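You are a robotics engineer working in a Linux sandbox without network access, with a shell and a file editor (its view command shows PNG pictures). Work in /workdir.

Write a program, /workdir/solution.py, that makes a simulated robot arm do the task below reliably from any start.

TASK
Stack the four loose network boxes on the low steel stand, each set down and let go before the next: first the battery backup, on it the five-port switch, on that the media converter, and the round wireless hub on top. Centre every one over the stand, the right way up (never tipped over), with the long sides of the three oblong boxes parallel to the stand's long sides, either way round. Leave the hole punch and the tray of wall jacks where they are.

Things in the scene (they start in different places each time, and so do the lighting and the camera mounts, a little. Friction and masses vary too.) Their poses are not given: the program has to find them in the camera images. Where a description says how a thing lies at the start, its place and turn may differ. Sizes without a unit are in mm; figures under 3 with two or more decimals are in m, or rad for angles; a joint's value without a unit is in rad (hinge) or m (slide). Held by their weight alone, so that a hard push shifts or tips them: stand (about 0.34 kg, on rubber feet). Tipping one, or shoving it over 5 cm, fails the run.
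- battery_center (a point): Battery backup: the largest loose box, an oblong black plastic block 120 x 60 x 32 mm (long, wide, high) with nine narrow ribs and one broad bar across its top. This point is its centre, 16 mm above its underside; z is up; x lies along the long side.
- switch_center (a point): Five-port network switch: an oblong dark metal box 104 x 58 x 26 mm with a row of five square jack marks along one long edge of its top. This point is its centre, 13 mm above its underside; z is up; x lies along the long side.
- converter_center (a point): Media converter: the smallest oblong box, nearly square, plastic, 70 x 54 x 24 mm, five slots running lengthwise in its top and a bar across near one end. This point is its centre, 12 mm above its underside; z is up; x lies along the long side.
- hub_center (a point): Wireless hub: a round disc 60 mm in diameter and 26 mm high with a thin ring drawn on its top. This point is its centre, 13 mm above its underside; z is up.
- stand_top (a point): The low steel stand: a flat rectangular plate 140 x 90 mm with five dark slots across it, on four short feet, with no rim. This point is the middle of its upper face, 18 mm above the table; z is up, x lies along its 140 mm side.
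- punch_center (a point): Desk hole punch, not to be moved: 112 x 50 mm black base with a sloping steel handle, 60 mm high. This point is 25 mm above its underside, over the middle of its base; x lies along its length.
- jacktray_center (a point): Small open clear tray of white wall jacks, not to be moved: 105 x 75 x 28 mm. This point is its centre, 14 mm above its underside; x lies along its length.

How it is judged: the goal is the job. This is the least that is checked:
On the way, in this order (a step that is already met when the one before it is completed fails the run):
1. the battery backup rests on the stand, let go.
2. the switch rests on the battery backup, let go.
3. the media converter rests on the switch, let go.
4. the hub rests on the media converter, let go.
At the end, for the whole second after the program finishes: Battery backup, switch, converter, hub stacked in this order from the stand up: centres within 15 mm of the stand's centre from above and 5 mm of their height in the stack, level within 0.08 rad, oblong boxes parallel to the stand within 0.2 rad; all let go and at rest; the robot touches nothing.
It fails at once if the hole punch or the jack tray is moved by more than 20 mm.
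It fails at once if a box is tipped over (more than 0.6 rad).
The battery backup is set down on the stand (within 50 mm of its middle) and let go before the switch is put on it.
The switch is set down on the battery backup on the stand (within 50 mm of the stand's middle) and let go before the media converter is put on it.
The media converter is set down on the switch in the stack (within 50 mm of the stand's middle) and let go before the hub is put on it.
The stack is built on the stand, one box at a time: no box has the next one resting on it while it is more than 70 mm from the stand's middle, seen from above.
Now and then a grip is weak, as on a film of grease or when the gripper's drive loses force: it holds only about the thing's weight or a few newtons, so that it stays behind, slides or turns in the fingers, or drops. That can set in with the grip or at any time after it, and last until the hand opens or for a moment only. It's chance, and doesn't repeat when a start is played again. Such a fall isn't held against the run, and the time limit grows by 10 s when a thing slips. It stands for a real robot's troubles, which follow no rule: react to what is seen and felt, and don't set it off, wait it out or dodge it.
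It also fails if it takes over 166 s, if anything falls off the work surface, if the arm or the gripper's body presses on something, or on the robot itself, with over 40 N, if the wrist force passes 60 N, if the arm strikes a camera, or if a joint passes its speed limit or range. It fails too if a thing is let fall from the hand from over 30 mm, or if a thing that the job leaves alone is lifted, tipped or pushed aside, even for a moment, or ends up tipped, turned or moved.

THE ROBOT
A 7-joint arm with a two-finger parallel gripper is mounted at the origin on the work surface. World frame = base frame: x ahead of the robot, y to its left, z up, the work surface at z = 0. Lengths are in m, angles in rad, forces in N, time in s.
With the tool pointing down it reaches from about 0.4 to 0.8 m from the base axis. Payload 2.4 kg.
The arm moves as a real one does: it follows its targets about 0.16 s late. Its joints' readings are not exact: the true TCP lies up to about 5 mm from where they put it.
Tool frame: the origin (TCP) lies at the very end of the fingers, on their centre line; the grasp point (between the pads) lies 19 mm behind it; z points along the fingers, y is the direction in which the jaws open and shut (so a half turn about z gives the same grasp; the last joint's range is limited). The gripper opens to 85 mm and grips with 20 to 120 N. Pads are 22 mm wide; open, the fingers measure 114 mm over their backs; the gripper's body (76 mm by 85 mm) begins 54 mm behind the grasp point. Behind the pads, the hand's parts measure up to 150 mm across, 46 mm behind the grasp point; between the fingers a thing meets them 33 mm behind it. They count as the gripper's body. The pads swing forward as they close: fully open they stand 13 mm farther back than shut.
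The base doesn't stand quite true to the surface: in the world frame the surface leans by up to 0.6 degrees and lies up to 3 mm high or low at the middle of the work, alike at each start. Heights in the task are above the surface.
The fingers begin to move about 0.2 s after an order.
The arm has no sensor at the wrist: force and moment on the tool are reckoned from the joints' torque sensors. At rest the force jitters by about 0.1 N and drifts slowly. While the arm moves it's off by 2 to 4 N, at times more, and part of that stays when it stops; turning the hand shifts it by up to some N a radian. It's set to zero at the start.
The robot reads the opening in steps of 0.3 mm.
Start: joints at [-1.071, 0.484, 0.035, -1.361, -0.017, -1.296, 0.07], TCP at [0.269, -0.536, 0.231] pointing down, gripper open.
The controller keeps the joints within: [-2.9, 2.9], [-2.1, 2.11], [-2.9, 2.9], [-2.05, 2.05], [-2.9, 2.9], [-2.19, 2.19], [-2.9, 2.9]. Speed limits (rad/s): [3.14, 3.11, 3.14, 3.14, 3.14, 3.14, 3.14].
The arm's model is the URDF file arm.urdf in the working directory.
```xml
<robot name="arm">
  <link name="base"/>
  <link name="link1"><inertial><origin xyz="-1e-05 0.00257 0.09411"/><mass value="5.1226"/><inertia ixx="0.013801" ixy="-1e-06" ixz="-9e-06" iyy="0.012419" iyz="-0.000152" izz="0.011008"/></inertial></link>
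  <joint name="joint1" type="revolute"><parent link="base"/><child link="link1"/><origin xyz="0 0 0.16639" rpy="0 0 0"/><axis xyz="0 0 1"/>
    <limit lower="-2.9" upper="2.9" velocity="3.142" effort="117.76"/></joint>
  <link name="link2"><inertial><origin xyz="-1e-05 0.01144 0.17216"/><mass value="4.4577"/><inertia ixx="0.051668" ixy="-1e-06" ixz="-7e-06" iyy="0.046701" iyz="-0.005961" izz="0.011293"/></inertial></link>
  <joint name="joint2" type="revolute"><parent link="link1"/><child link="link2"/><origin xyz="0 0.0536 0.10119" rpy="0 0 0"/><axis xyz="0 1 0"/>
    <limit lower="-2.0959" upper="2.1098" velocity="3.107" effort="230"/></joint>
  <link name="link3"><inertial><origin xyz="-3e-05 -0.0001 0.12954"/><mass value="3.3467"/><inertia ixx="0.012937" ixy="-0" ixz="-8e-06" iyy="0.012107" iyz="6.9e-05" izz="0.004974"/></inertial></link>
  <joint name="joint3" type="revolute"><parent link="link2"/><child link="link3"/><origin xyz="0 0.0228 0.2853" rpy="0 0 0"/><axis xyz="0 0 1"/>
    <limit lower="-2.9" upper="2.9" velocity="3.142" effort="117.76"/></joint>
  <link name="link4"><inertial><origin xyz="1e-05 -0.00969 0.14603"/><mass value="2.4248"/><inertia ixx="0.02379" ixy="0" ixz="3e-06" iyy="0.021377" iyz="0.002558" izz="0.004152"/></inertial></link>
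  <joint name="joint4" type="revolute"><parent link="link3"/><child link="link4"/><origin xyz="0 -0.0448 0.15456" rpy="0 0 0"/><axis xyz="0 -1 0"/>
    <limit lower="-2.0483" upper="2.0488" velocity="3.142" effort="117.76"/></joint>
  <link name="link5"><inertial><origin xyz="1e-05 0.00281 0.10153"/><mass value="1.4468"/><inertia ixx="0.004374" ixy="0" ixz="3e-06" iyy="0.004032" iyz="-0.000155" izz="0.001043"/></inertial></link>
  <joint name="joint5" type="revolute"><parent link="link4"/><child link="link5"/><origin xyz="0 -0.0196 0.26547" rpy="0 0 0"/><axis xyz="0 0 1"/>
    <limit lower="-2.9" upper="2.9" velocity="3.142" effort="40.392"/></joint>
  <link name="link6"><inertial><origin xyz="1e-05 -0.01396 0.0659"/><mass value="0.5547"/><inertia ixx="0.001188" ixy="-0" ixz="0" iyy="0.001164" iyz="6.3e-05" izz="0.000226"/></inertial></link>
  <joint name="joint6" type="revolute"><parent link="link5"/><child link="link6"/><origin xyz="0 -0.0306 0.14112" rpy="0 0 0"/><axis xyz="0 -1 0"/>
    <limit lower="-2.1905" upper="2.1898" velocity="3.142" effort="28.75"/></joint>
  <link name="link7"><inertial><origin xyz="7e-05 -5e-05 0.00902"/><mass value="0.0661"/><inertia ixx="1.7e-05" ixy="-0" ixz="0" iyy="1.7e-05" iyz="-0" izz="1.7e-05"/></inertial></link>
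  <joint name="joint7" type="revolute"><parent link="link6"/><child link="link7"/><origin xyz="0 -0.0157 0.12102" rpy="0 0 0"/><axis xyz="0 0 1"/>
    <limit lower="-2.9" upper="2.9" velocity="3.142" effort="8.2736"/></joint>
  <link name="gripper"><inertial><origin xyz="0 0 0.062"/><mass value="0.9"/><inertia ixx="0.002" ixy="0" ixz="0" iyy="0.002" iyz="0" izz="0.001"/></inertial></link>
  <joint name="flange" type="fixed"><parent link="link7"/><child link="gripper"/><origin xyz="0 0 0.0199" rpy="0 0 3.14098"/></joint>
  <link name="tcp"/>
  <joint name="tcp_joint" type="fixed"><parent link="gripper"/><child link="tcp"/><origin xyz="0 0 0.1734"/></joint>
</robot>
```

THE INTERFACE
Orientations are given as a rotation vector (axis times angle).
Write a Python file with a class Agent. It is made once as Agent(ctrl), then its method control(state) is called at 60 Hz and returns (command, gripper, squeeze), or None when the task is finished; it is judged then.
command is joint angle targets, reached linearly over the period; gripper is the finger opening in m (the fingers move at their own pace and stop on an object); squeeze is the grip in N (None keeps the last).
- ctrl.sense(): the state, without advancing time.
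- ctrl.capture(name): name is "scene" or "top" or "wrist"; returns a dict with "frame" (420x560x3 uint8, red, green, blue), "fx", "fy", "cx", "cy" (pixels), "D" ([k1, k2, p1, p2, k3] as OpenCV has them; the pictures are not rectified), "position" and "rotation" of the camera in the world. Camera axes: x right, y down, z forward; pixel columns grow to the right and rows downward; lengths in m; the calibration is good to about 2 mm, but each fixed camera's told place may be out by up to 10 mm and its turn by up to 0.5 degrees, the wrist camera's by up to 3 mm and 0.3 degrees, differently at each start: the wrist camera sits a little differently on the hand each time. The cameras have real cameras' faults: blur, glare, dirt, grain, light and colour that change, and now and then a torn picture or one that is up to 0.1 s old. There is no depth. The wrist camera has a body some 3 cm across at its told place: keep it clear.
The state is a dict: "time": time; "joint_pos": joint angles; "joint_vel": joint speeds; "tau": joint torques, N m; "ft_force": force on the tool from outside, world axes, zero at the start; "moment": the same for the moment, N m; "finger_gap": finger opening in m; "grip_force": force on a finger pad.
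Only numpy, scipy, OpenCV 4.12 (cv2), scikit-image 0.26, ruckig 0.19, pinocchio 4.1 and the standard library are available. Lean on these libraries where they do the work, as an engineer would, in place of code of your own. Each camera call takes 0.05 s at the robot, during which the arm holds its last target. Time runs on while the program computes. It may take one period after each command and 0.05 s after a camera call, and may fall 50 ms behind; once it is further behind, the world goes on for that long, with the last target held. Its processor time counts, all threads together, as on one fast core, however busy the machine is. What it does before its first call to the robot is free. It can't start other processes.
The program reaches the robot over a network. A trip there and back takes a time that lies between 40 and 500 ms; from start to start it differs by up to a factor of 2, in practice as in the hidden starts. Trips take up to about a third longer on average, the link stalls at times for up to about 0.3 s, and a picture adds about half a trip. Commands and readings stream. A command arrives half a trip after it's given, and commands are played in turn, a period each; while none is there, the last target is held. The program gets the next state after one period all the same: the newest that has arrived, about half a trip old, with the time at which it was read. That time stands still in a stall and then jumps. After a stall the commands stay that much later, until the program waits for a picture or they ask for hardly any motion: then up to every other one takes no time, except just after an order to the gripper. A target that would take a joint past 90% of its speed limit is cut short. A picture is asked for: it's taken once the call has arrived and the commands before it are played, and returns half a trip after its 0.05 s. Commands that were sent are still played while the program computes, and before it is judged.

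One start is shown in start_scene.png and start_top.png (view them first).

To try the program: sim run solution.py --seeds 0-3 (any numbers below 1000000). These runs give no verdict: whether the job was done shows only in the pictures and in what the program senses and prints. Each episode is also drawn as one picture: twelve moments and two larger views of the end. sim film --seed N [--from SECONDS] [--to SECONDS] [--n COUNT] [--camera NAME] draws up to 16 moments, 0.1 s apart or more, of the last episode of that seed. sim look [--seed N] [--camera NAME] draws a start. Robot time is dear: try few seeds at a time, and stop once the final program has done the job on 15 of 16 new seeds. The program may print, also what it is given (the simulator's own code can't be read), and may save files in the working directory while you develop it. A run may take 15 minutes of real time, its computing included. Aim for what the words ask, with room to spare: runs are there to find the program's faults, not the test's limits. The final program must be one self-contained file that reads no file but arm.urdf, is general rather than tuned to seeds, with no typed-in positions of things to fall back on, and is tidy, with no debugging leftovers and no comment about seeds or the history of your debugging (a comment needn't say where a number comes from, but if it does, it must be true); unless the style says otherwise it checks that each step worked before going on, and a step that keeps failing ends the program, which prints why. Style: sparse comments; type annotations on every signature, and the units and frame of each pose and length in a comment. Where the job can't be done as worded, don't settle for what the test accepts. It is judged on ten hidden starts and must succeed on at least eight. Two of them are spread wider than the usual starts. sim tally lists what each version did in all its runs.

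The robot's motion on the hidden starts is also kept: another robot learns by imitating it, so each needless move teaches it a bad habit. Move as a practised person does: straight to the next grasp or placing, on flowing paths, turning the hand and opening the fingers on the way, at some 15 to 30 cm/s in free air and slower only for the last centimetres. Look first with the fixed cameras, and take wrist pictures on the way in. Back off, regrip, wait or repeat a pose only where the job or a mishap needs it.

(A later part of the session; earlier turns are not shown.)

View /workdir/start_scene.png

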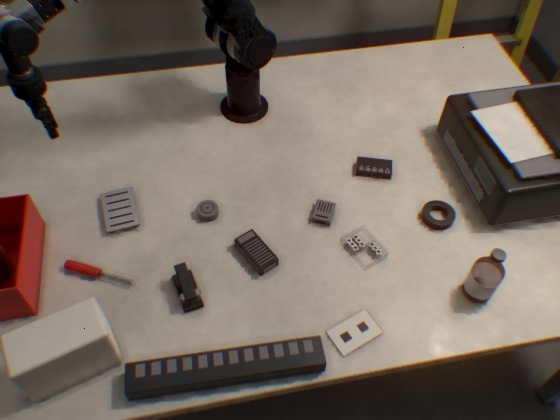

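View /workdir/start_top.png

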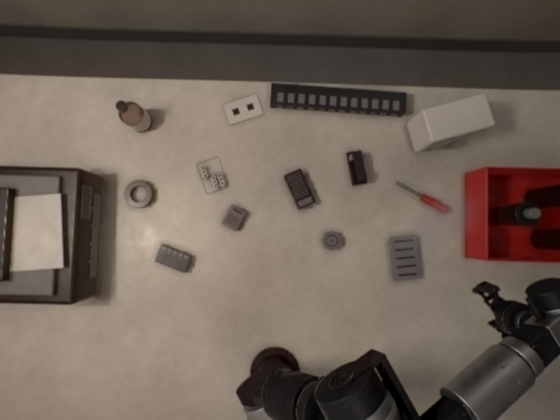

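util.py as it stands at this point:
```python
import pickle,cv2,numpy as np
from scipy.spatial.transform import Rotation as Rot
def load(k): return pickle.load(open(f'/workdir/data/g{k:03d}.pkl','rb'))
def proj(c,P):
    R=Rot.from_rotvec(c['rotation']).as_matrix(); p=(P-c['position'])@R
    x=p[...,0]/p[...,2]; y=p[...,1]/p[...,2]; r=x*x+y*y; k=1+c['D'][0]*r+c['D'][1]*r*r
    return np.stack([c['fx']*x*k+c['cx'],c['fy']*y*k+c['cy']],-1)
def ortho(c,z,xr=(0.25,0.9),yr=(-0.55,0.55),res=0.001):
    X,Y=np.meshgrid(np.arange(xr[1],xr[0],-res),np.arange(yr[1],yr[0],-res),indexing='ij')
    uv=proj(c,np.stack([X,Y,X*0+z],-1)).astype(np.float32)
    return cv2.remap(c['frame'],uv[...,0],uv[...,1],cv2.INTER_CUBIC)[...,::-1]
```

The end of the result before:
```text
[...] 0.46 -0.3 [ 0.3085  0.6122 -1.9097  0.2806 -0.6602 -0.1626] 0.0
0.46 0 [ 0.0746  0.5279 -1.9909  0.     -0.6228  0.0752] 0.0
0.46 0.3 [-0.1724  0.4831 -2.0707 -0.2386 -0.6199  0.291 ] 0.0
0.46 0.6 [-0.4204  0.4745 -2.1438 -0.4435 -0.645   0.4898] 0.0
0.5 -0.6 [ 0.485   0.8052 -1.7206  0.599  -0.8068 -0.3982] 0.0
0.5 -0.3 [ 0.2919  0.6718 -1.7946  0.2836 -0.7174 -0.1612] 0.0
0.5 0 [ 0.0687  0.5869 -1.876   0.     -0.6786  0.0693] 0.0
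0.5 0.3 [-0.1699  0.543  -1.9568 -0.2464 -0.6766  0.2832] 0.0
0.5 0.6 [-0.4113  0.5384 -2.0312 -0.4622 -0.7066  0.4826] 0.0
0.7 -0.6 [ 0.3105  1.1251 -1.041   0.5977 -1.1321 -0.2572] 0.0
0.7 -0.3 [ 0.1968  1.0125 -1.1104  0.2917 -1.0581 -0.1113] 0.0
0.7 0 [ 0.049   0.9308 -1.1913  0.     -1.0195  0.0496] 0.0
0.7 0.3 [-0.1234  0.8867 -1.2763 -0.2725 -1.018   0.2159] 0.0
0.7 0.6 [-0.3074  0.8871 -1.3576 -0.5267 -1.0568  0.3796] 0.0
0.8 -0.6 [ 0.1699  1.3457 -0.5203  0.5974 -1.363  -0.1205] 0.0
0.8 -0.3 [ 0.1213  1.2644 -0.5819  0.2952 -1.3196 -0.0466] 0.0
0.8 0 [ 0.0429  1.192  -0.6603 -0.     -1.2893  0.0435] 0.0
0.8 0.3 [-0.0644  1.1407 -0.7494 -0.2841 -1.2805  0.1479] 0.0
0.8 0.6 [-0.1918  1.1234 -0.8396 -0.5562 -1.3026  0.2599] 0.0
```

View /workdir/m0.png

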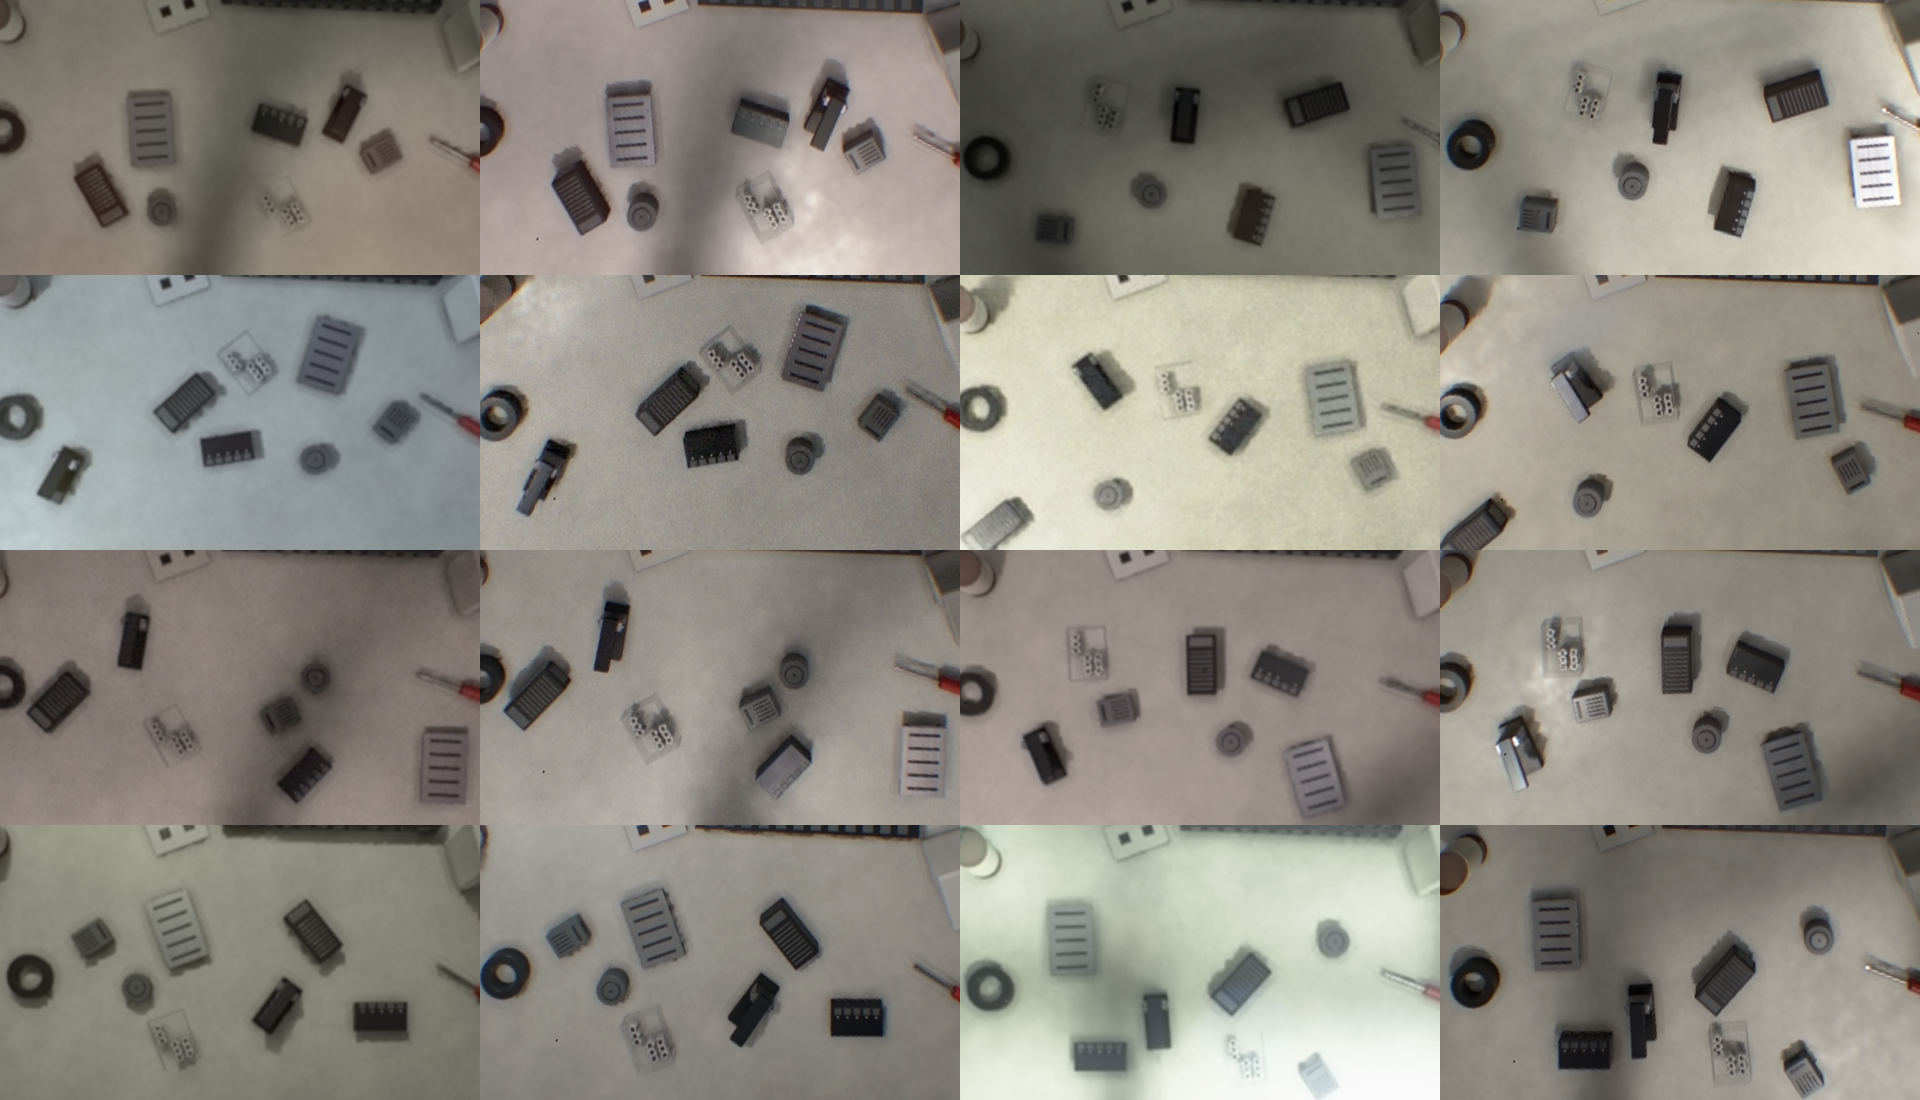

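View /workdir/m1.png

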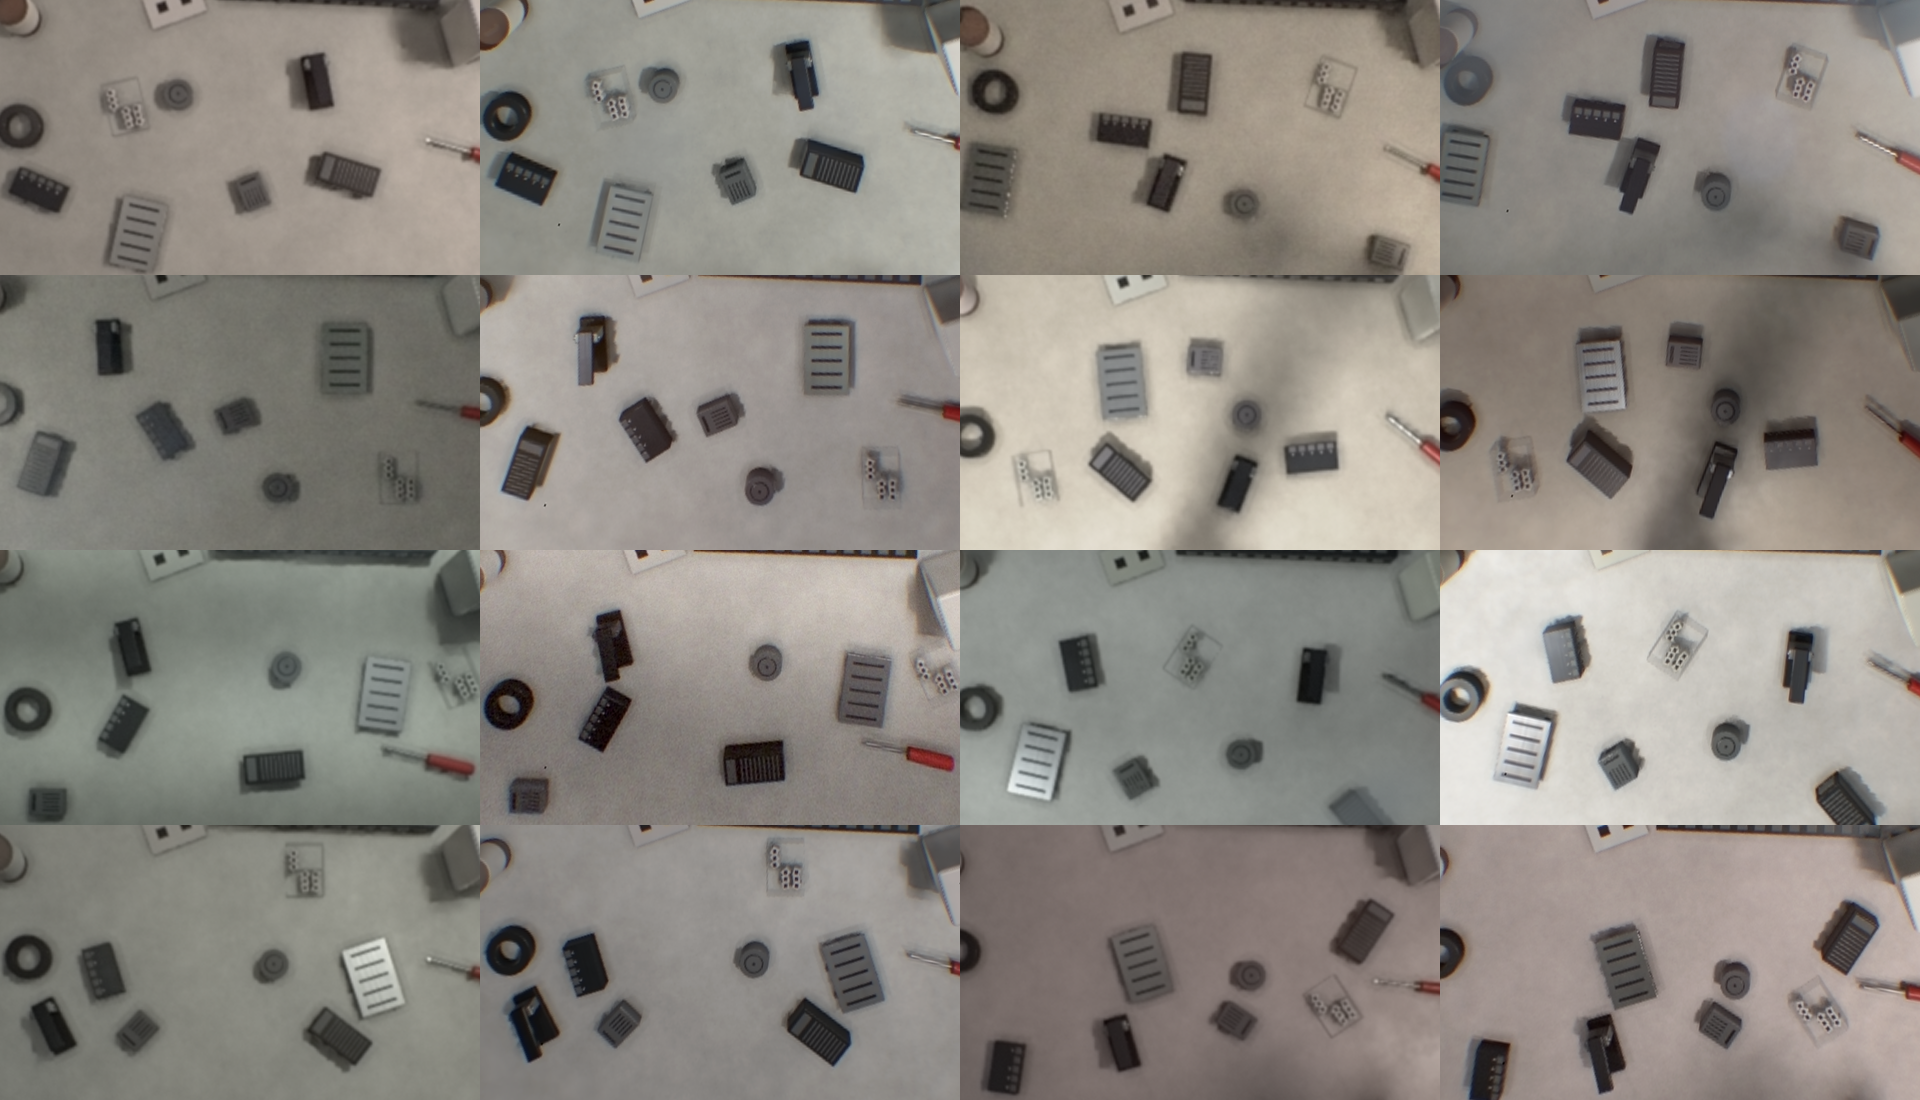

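```bash
cd /workdir; mkdir -p logs; cat > exp1.py <<'E'
import pickle,numpy as np,pinocchio as pin
DT=1/60
class Agent:
    def __init__(s,ctrl):
        s.m=pin.buildModelFromUrdf('arm.urdf'); s.D=s.m.createData(); s.f=s.m.getFrameId('tcp')
        s.c=ctrl; s.st=ctrl.sense(); s.q=np.array(s.st['joint_pos']); s.q3=s.q[2]; s.p=s.fk(s.q); s.g=0.085
        s.log=[]; s.pics=[]; s.gen=s.run()
    def fk(s,q):
        pin.framesForwardKinematics(s.m,s.D,q); T=s.D.oMf[s.f]
        return np.r_[T.translation,np.arctan2(T.rotation[1,0],T.rotation[0,0])]
    def ik(s,p):
        q=s.q.copy(); q[2]=s.q3-0.6*(max(0,0.51-np.hypot(*p[:2]))/0.11)**2
        R=pin.rpy.rpyToMatrix(np.pi,0,p[3]); fr=[0,1,3,4,5,6]
        for i in range(3):
            J=pin.computeFrameJacobian(s.m,s.D,q,s.f,pin.LOCAL_WORLD_ALIGNED); T=pin.updateFramePlacement(s.m,s.D,s.f)
            q[fr]+=np.linalg.solve(J[:,fr],np.r_[p[:3]-T.translation,pin.log3(R@T.rotation.T)])
        return q
    def move(s,p,v=0.25,n=27):
        p=np.array(p,float); k=int(max(np.linalg.norm((p-s.p)[:3])/v,abs(p[3]-s.p[3])/1.3)/DT)+2
        P=np.pad(np.linspace(s.p,p,k),((n,n),(0,0)),'edge'); w=np.hanning(n+2)[1:-1]; w/=w.sum()
        for x in np.stack([np.convolve(P[:,i],w,'valid') for i in range(4)],1):
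            s.p=x; yield
    def wait(s,t):
        for i in range(int(t/DT)): yield
    def pic(s,tag):
        c=s.c.capture('wrist'); s.pics.append((tag,c,s.c.sense(),s.p.copy()))
    def run(s):
        for n,x,y,a in [('hub',.39,-.22,-.5),('punch',.49,-.29,0.1),('tray',.655,-.235,.25),('stand',.6,.031,0),('conv',.571,.195,1.3),('switch',.383,.237,.7),('bat',.429,.101,1.85)]:
            yield from s.move([x,y,.11,a]); s.pic(n); yield from s.wait(.2); s.pic(n)
            if n in('hub','stand','conv','switch','bat'):
                yield from s.move([x,y,.055,a]); yield from s.wait(.2); s.pic(n+'_low'); yield from s.move([x,y,.11,a])
        s.g=0
        yield from s.move([.5,-.09,.11,0]); yield from s.move([.5,-.09,.02,0]); yield from s.wait(.3); s.pic('shut')
        f0=s.st['ft_force'][2]
        while s.st['ft_force'][2]-f0<6 and s.p[2]>-.012:
            s.p=s.p-[0,0,.006*DT,0]; yield
        yield from s.wait(.6)
        yield from s.move([.5,-.09,.05,0])
        pickle.dump((s.log,s.pics),open('/workdir/logs/exp1.pkl','wb'))
    def control(s,st):
        s.st=st
        try: next(s.gen)
        except StopIteration: return None
        s.q=s.ik(s.p); s.log.append((st,s.p.copy(),s.fk(st['joint_pos']),s.g))
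        return s.q,s.g,40
E
sim run exp1.py --seeds 0; python -c "
from util import *
log,pics=pickle.load(open('logs/exp1.pkl','rb'))
np.set_printoptions(precision=4,suppress=True,linewidth=150)
for t,c,st,p in pics: print(t,st['time'],p,c['position'],st['ft_force'])
for st,p,m,g in log[-420::6]: print(round(st['time'],3),p[:3],m[:3],st['ft_force'].round(1),st['finger_gap'],st['grip_force'])
I=[c['frame'][...,::-1] for t,c,st,p in pics]
k=[1,2,4,6,8,9,11,12,14,15,17,18]
cv2.imwrite('m.png',np.vstack([np.hstack([I[j] for j in k[i:i+3]]) for i in range(0,12,3)]))
"
```

View /workdir/m.png

```text
seed 0: ran (34.35 s)
  peaks (forces smoothed over 0.04 s; joint_speed as a share of its limit): {'wrist_N': 38.13, 'joint_speed': 0.51}
seed 0 drawn, picture: /workdir/pics/film_21_0.png
1 run
hub 2.15 [ 0.39 -0.22  0.11 -0.5 ] [ 0.4592 -0.2478  0.2556] [-3.7539  0.3299 -1.988 ]
hub 2.5833 [ 0.39 -0.22  0.11 -0.5 ] [ 0.4605 -0.2448  0.2531] [-3.5619  0.209  -1.4036]
hub_low 3.825 [ 0.39  -0.22   0.055 -0.5  ] [ 0.461  -0.2439  0.1983] [-3.8266  0.2275 -0.9565]
punch 5.7917 [ 0.49 -0.29  0.11  0.1 ] [ 0.5588 -0.2694  0.2527] [-5.2538 -1.2802 -0.6671]
punch 6.225 [ 0.49 -0.29  0.11  0.1 ] [ 0.5619 -0.2698  0.2533] [-5.1378 -1.3304 -1.2347]
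tray 7.65 [ 0.655 -0.235  0.11   0.25 ] [ 0.7193 -0.2062  0.2515] [-4.9893 -1.8615 -0.9284]
tray 8.1167 [ 0.655 -0.235  0.11   0.25 ] [ 0.723  -0.2047  0.253 ] [-4.8085 -1.5817 -0.9039]
stand 10.0167 [0.6   0.031 0.11  0.   ] [0.6744 0.0406 0.2533] [-6.0895 -2.9448 -0.1798]
stand 10.475 [0.6   0.031 0.11  0.   ] [0.6737 0.0433 0.2529] [-5.1568 -2.3669  0.1124]
stand_low 11.675 [0.6   0.031 0.055 0.   ] [0.6738 0.0434 0.1983] [-5.2057 -1.0851 -0.3285]
conv 14.175 [0.571 0.195 0.11  1.3  ] [0.5809 0.2667 0.2537] [-5.2126 -7.178  -0.0641]
conv 14.6083 [0.571 0.195 0.11  1.3  ] [0.5784 0.2695 0.2529] [-5.4093 -7.8205 -0.1388]
conv_low 15.7667 [0.571 0.195 0.055 1.3  ] [0.5787 0.2693 0.1983] [-4.2137 -7.2055 -0.4892]
switch 18.0083 [0.383 0.237 0.11  0.7  ] [0.4347 0.2944 0.2535] [-4.9594 -4.769   0.4382]
switch 18.525 [0.383 0.237 0.11  0.7  ] [0.4316 0.2938 0.2529] [-5.0159 -5.2666  0.2672]
switch_low 19.7083 [0.383 0.237 0.055 0.7  ] [0.4309 0.2946 0.1982] [-5.2303 -3.4825  0.9636]
bat 22.0583 [0.429 0.101 0.11  1.85 ] [0.3977 0.1719 0.2526] [-3.613  -7.9811 -0.1214]
bat 22.625 [0.429 0.101 0.11  1.85 ] [0.3965 0.1684 0.2528] [-3.1218 -7.7913 -0.6546]
bat_low 23.7917 [0.429 0.101 0.055 1.85 ] [0.3968 0.1683 0.1985] [-3.3279 -9.8649 -0.0569]
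shut 27.8333 [ 0.5  -0.09  0.02  0.  ] [ 0.5738 -0.0772  0.1635] [-6.144  -1.4924 -0.6783]
25.625 [ 0.4736 -0.0189  0.11  ] [0.4484 0.0499 0.1104] [-5.7 -6.7  0.3] 0.000271 0.0
25.75 [ 0.4785 -0.0323  0.11  ] [0.4546 0.0332 0.1104] [-6.1 -6.3  0.4] 0.0 0.0
25.783 [ 0.4835 -0.0456  0.11  ] [0.4562 0.0288 0.1104] [-5.7 -5.8  0.4] 0.0 0.0
25.783 [ 0.4884 -0.0589  0.11  ] [0.4562 0.0288 0.1104] [-5.7 -5.8  0.4] 0.0 0.0
26.042 [ 0.4933 -0.072   0.11  ] [ 0.4691 -0.0056  0.1104] [-6.  -4.1  0.6] 0.0 0.0
26.133 [ 0.4973 -0.0829  0.11  ] [ 0.4736 -0.0179  0.1104] [-6.  -4.6 -0.9] 0.0 0.0
26.25 [ 0.4995 -0.0886  0.11  ] [ 0.4794 -0.0334  0.1104] [-6.1 -3.6 -0.3] 0.0 0.0
26.325 [ 0.5  -0.09  0.11] [ 0.4832 -0.0434  0.1104] [-7.  -3.  -0.9] 0.0 0.0
26.442 [ 0.5  -0.09  0.11] [ 0.489  -0.0589  0.1104] [-5.5 -2.2 -0.2] 0.0 0.0
26.542 [ 0.5    -0.09    0.1093] [ 0.4937 -0.0715  0.1104] [-5.8 -2.  -1. ] 0.0 0.0
26.633 [ 0.5    -0.09    0.1034] [ 0.4971 -0.0809  0.1104] [-5.4 -1.6 -0.7] 0.0 0.0
26.742 [ 0.5    -0.09    0.0878] [ 0.4992 -0.0872  0.1102] [-4.7 -2.1 -0.7] 0.0 0.0
26.842 [ 0.5   -0.09   0.065] [ 0.4998 -0.0889  0.1102] [-5.  -2.2 -0.2] 0.0 0.0
26.917 [ 0.5    -0.09    0.0422] [ 0.4997 -0.0892  0.1098] [-5.4 -1.9 -0.5] 0.0 0.0
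26.917 [ 0.5    -0.09    0.0266] [ 0.4997 -0.0892  0.1098] [-5.4 -1.9 -0.5] 0.0 0.0
27.15 [ 0.5    -0.09    0.0207] [ 0.5019 -0.0897  0.0899] [-4.2 -1.8  0.8] 0.0 0.0
27.208 [ 0.5  -0.09  0.02] [ 0.501  -0.0896  0.0788] [-5.3 -1.  -1. ] 0.0 0.0
27.342 [ 0.5  -0.09  0.02] [ 0.5007 -0.0897  0.0603] [-5.2 -0.9  0.4] 0.0 0.0
27.45 [ 0.5  -0.09  0.02] [ 0.5008 -0.0898  0.0416] [-4.8 -1.  -0. ] 0.0 0.0
27.525 [ 0.5  -0.09  0.02] [ 0.4998 -0.0897  0.0303] [-5.3 -1.1 -0.4] 0.0 0.0
27.917 [ 0.5    -0.09    0.0195] [ 0.5004 -0.09    0.0206] [-6.1 -1.4 -0.4] 0.0 0.0
28.025 [ 0.5    -0.09    0.0189] [ 0.5004 -0.09    0.0206] [-6.2 -1.5 -0.4] 0.0 0.0
28.117 [ 0.5    -0.09    0.0183] [ 0.5003 -0.09    0.0205] [-6.4 -1.4 -0.2] 0.0 0.0
28.208 [ 0.5    -0.09    0.0177] [ 0.5002 -0.09    0.02  ] [-6.2 -1.3 -0.7] 0.0 0.0
28.317 [ 0.5    -0.09    0.0171] [ 0.5001 -0.09    0.0192] [-5.9 -1.4 -0.3] 0.0 0.0
28.392 [ 0.5    -0.09    0.0165] [ 0.5    -0.09    0.0186] [-5.1 -1.4 -0.2] 0.0 0.0
28.417 [ 0.5    -0.09    0.0159] [ 0.5    -0.09    0.0185] [-5.3 -1.3 -0. ] 0.0 0.0
28.417 [ 0.5    -0.09    0.0153] [ 0.5    -0.09    0.0185] [-5.3 -1.3 -0. ] 0.0 0.0
28.725 [ 0.5    -0.09    0.0147] [ 0.5    -0.09    0.0169] [-4.2 -0.9 -0.2] 0.0 0.0
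28.825 [ 0.5    -0.09    0.0141] [ 0.5    -0.09    0.0169] [-4.6 -0.7 -0.3] 0.0 0.0
28.9 [ 0.5    -0.09    0.0135] [ 0.5001 -0.09    0.0168] [-4.5 -1.1  0. ] 0.0 0.0
29.025 [ 0.5    -0.09    0.0129] [ 0.5001 -0.09    0.0161] [-4.5 -0.9  0.1] 0.0 0.0
29.108 [ 0.5    -0.09    0.0123] [ 0.4999 -0.09    0.0156] [-4.9 -1.9 -0. ] 0.0 0.0
29.217 [ 0.5    -0.09    0.0117] [ 0.5    -0.09    0.0149] [-4.9 -1.7 -0.3] 0.0 0.0
29.325 [ 0.5    -0.09    0.0111] [ 0.5    -0.09    0.0143] [-4.8 -1.9 -0. ] 0.0 0.0
29.383 [ 0.5    -0.09    0.0105] [ 0.5    -0.09    0.0139] [-4.9 -1.7 -0.4] 0.0 0.0
29.508 [ 0.5    -0.09    0.0099] [ 0.5    -0.09    0.0132] [-4.9 -1.8 -0.4] 0.0 0.0
29.617 [ 0.5    -0.09    0.0093] [ 0.5    -0.09    0.0125] [-5.2 -1.5 -0.8] 0.0 0.0
29.725 [ 0.5    -0.09    0.0087] [ 0.5    -0.09    0.0119] [-4.6 -1.3 -0.8] 0.0 0.0
29.817 [ 0.5    -0.09    0.0081] [ 0.5    -0.09    0.0113] [-5.1 -0.6 -0.6] 0.0 0.0
29.925 [ 0.5    -0.09    0.0075] [ 0.5    -0.09    0.0107] [-5.3 -0.8 -0.4] 0.0 0.0
30.0 [ 0.5    -0.09    0.0069] [ 0.5    -0.09    0.0102] [-5.1 -0.8 -0.2] 0.0 0.0
30.108 [ 0.5    -0.09    0.0063] [ 0.5    -0.09    0.0096] [-5.  -1.4 -0. ] 0.0 0.0
30.15 [ 0.5    -0.09    0.0057] [ 0.5    -0.09    0.0093] [-4.8 -1.   0.3] 0.0 0.0
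30.15 [ 0.5    -0.09    0.0051] [ 0.5    -0.09    0.0093] [-4.8 -1.   0.3] 0.0 0.0
30.417 [ 0.5    -0.09    0.0045] [ 0.5    -0.09    0.0077] [-4.2 -1.2 -0. ] 0.0 0.0
30.483 [ 0.5    -0.09    0.0039] [ 0.5    -0.09    0.0073] [-4.  -1.2  0.1] 0.0 0.0
30.608 [ 0.5    -0.09    0.0033] [ 0.5    -0.09    0.0066] [-3.9 -1.3  0.2] 0.0 0.0
30.708 [ 0.5    -0.09    0.0027] [ 0.5   -0.09   0.006] [-4.4 -1.2  0.8] 0.0 0.0
30.783 [ 0.5    -0.09    0.0021] [ 0.5    -0.09    0.0055] [-4.3 -1.1  0.8] 0.0 0.0
30.908 [ 0.5    -0.09    0.0015] [ 0.5    -0.09    0.0048] [-4.8 -1.5  1.3] 0.0 0.0
31.008 [ 0.5    -0.09    0.0009] [ 0.5    -0.09    0.0042] [-4.6 -1.7  0.9] 0.0 0.0
31.108 [ 0.5    -0.09    0.0003] [ 0.5    -0.09    0.0036] [-5.  -1.6  0.7] 0.0 0.0
31.225 [ 0.5    -0.09   -0.0003] [ 0.5    -0.09    0.0029] [-4.3 -1.8  0.4] 0.0 0.0
31.325 [ 0.5    -0.09   -0.0009] [ 0.5    -0.09    0.0023] [-4.1 -1.6  0.1] 0.0 0.0
31.408 [ 0.5    -0.09   -0.0015] [ 0.5    -0.09    0.0018] [-4.1 -1.4  0.2] 0.0 0.0
31.525 [ 0.5    -0.09   -0.0021] [ 0.5    -0.09    0.0011] [-4.6 -1.4  0.2] 0.0 0.0
31.617 [ 0.5    -0.09   -0.0026] [ 0.5    -0.09    0.0006] [-6.1 -1.2  6.5] 0.0 3.0723572411807254
31.725 [ 0.5    -0.09   -0.0026] [ 0.5    -0.09    0.0006] [-7.2 -0.4 12. ] 0.0 5.7689457619562745
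31.817 [ 0.5    -0.09   -0.0026] [ 0.5    -0.09    0.0005] [-8.5  0.3 19.6] 0.0 9.501851960085332
31.817 [ 0.5    -0.09   -0.0026] [ 0.5    -0.09    0.0005] [-8.5  0.3 19.6] 0.0 9.501851960085332
31.983 [ 0.5    -0.09   -0.0026] [ 0.5    -0.0901  0.0005] [-10.7   1.9  30.8] 0.0 15.168905616737902
32.108 [ 0.5    -0.09   -0.0026] [ 0.5    -0.0901  0.0004] [-12.2   2.4  36.9] 0.0 18.240372317377478
32.192 [ 0.5    -0.09   -0.0026] [ 0.5    -0.0901  0.0004] [-12.6   3.1  37.4] 0.0 18.476938486564904
32.325 [ 0.5    -0.09   -0.0022] [ 0.5    -0.0901  0.0004] [-12.6   3.1  37.6] 0.0 18.548596207983792
32.408 [ 0.5    -0.09    0.0023] [ 0.5    -0.0901  0.0004] [-12.6   3.2  37.6] 0.0 18.546483668033034
32.517 [ 0.5   -0.09   0.016] [ 0.5    -0.0901  0.0004] [-12.6   3.2  37.5] 0.0 18.54715863475576
32.6 [ 0.5    -0.09    0.0343] [ 0.5    -0.0901  0.0005] [-11.8   2.5  31.7] 0.0 15.645209073554724
32.725 [ 0.5    -0.09    0.0464] [ 0.4987 -0.0901  0.0037] [-4.4 -0.8 -0.5] 0.0 0.0
32.817 [ 0.5    -0.09    0.0498] [ 0.4974 -0.09    0.0149] [-6.5 -1.3 -0.7] 0.0 0.0
```

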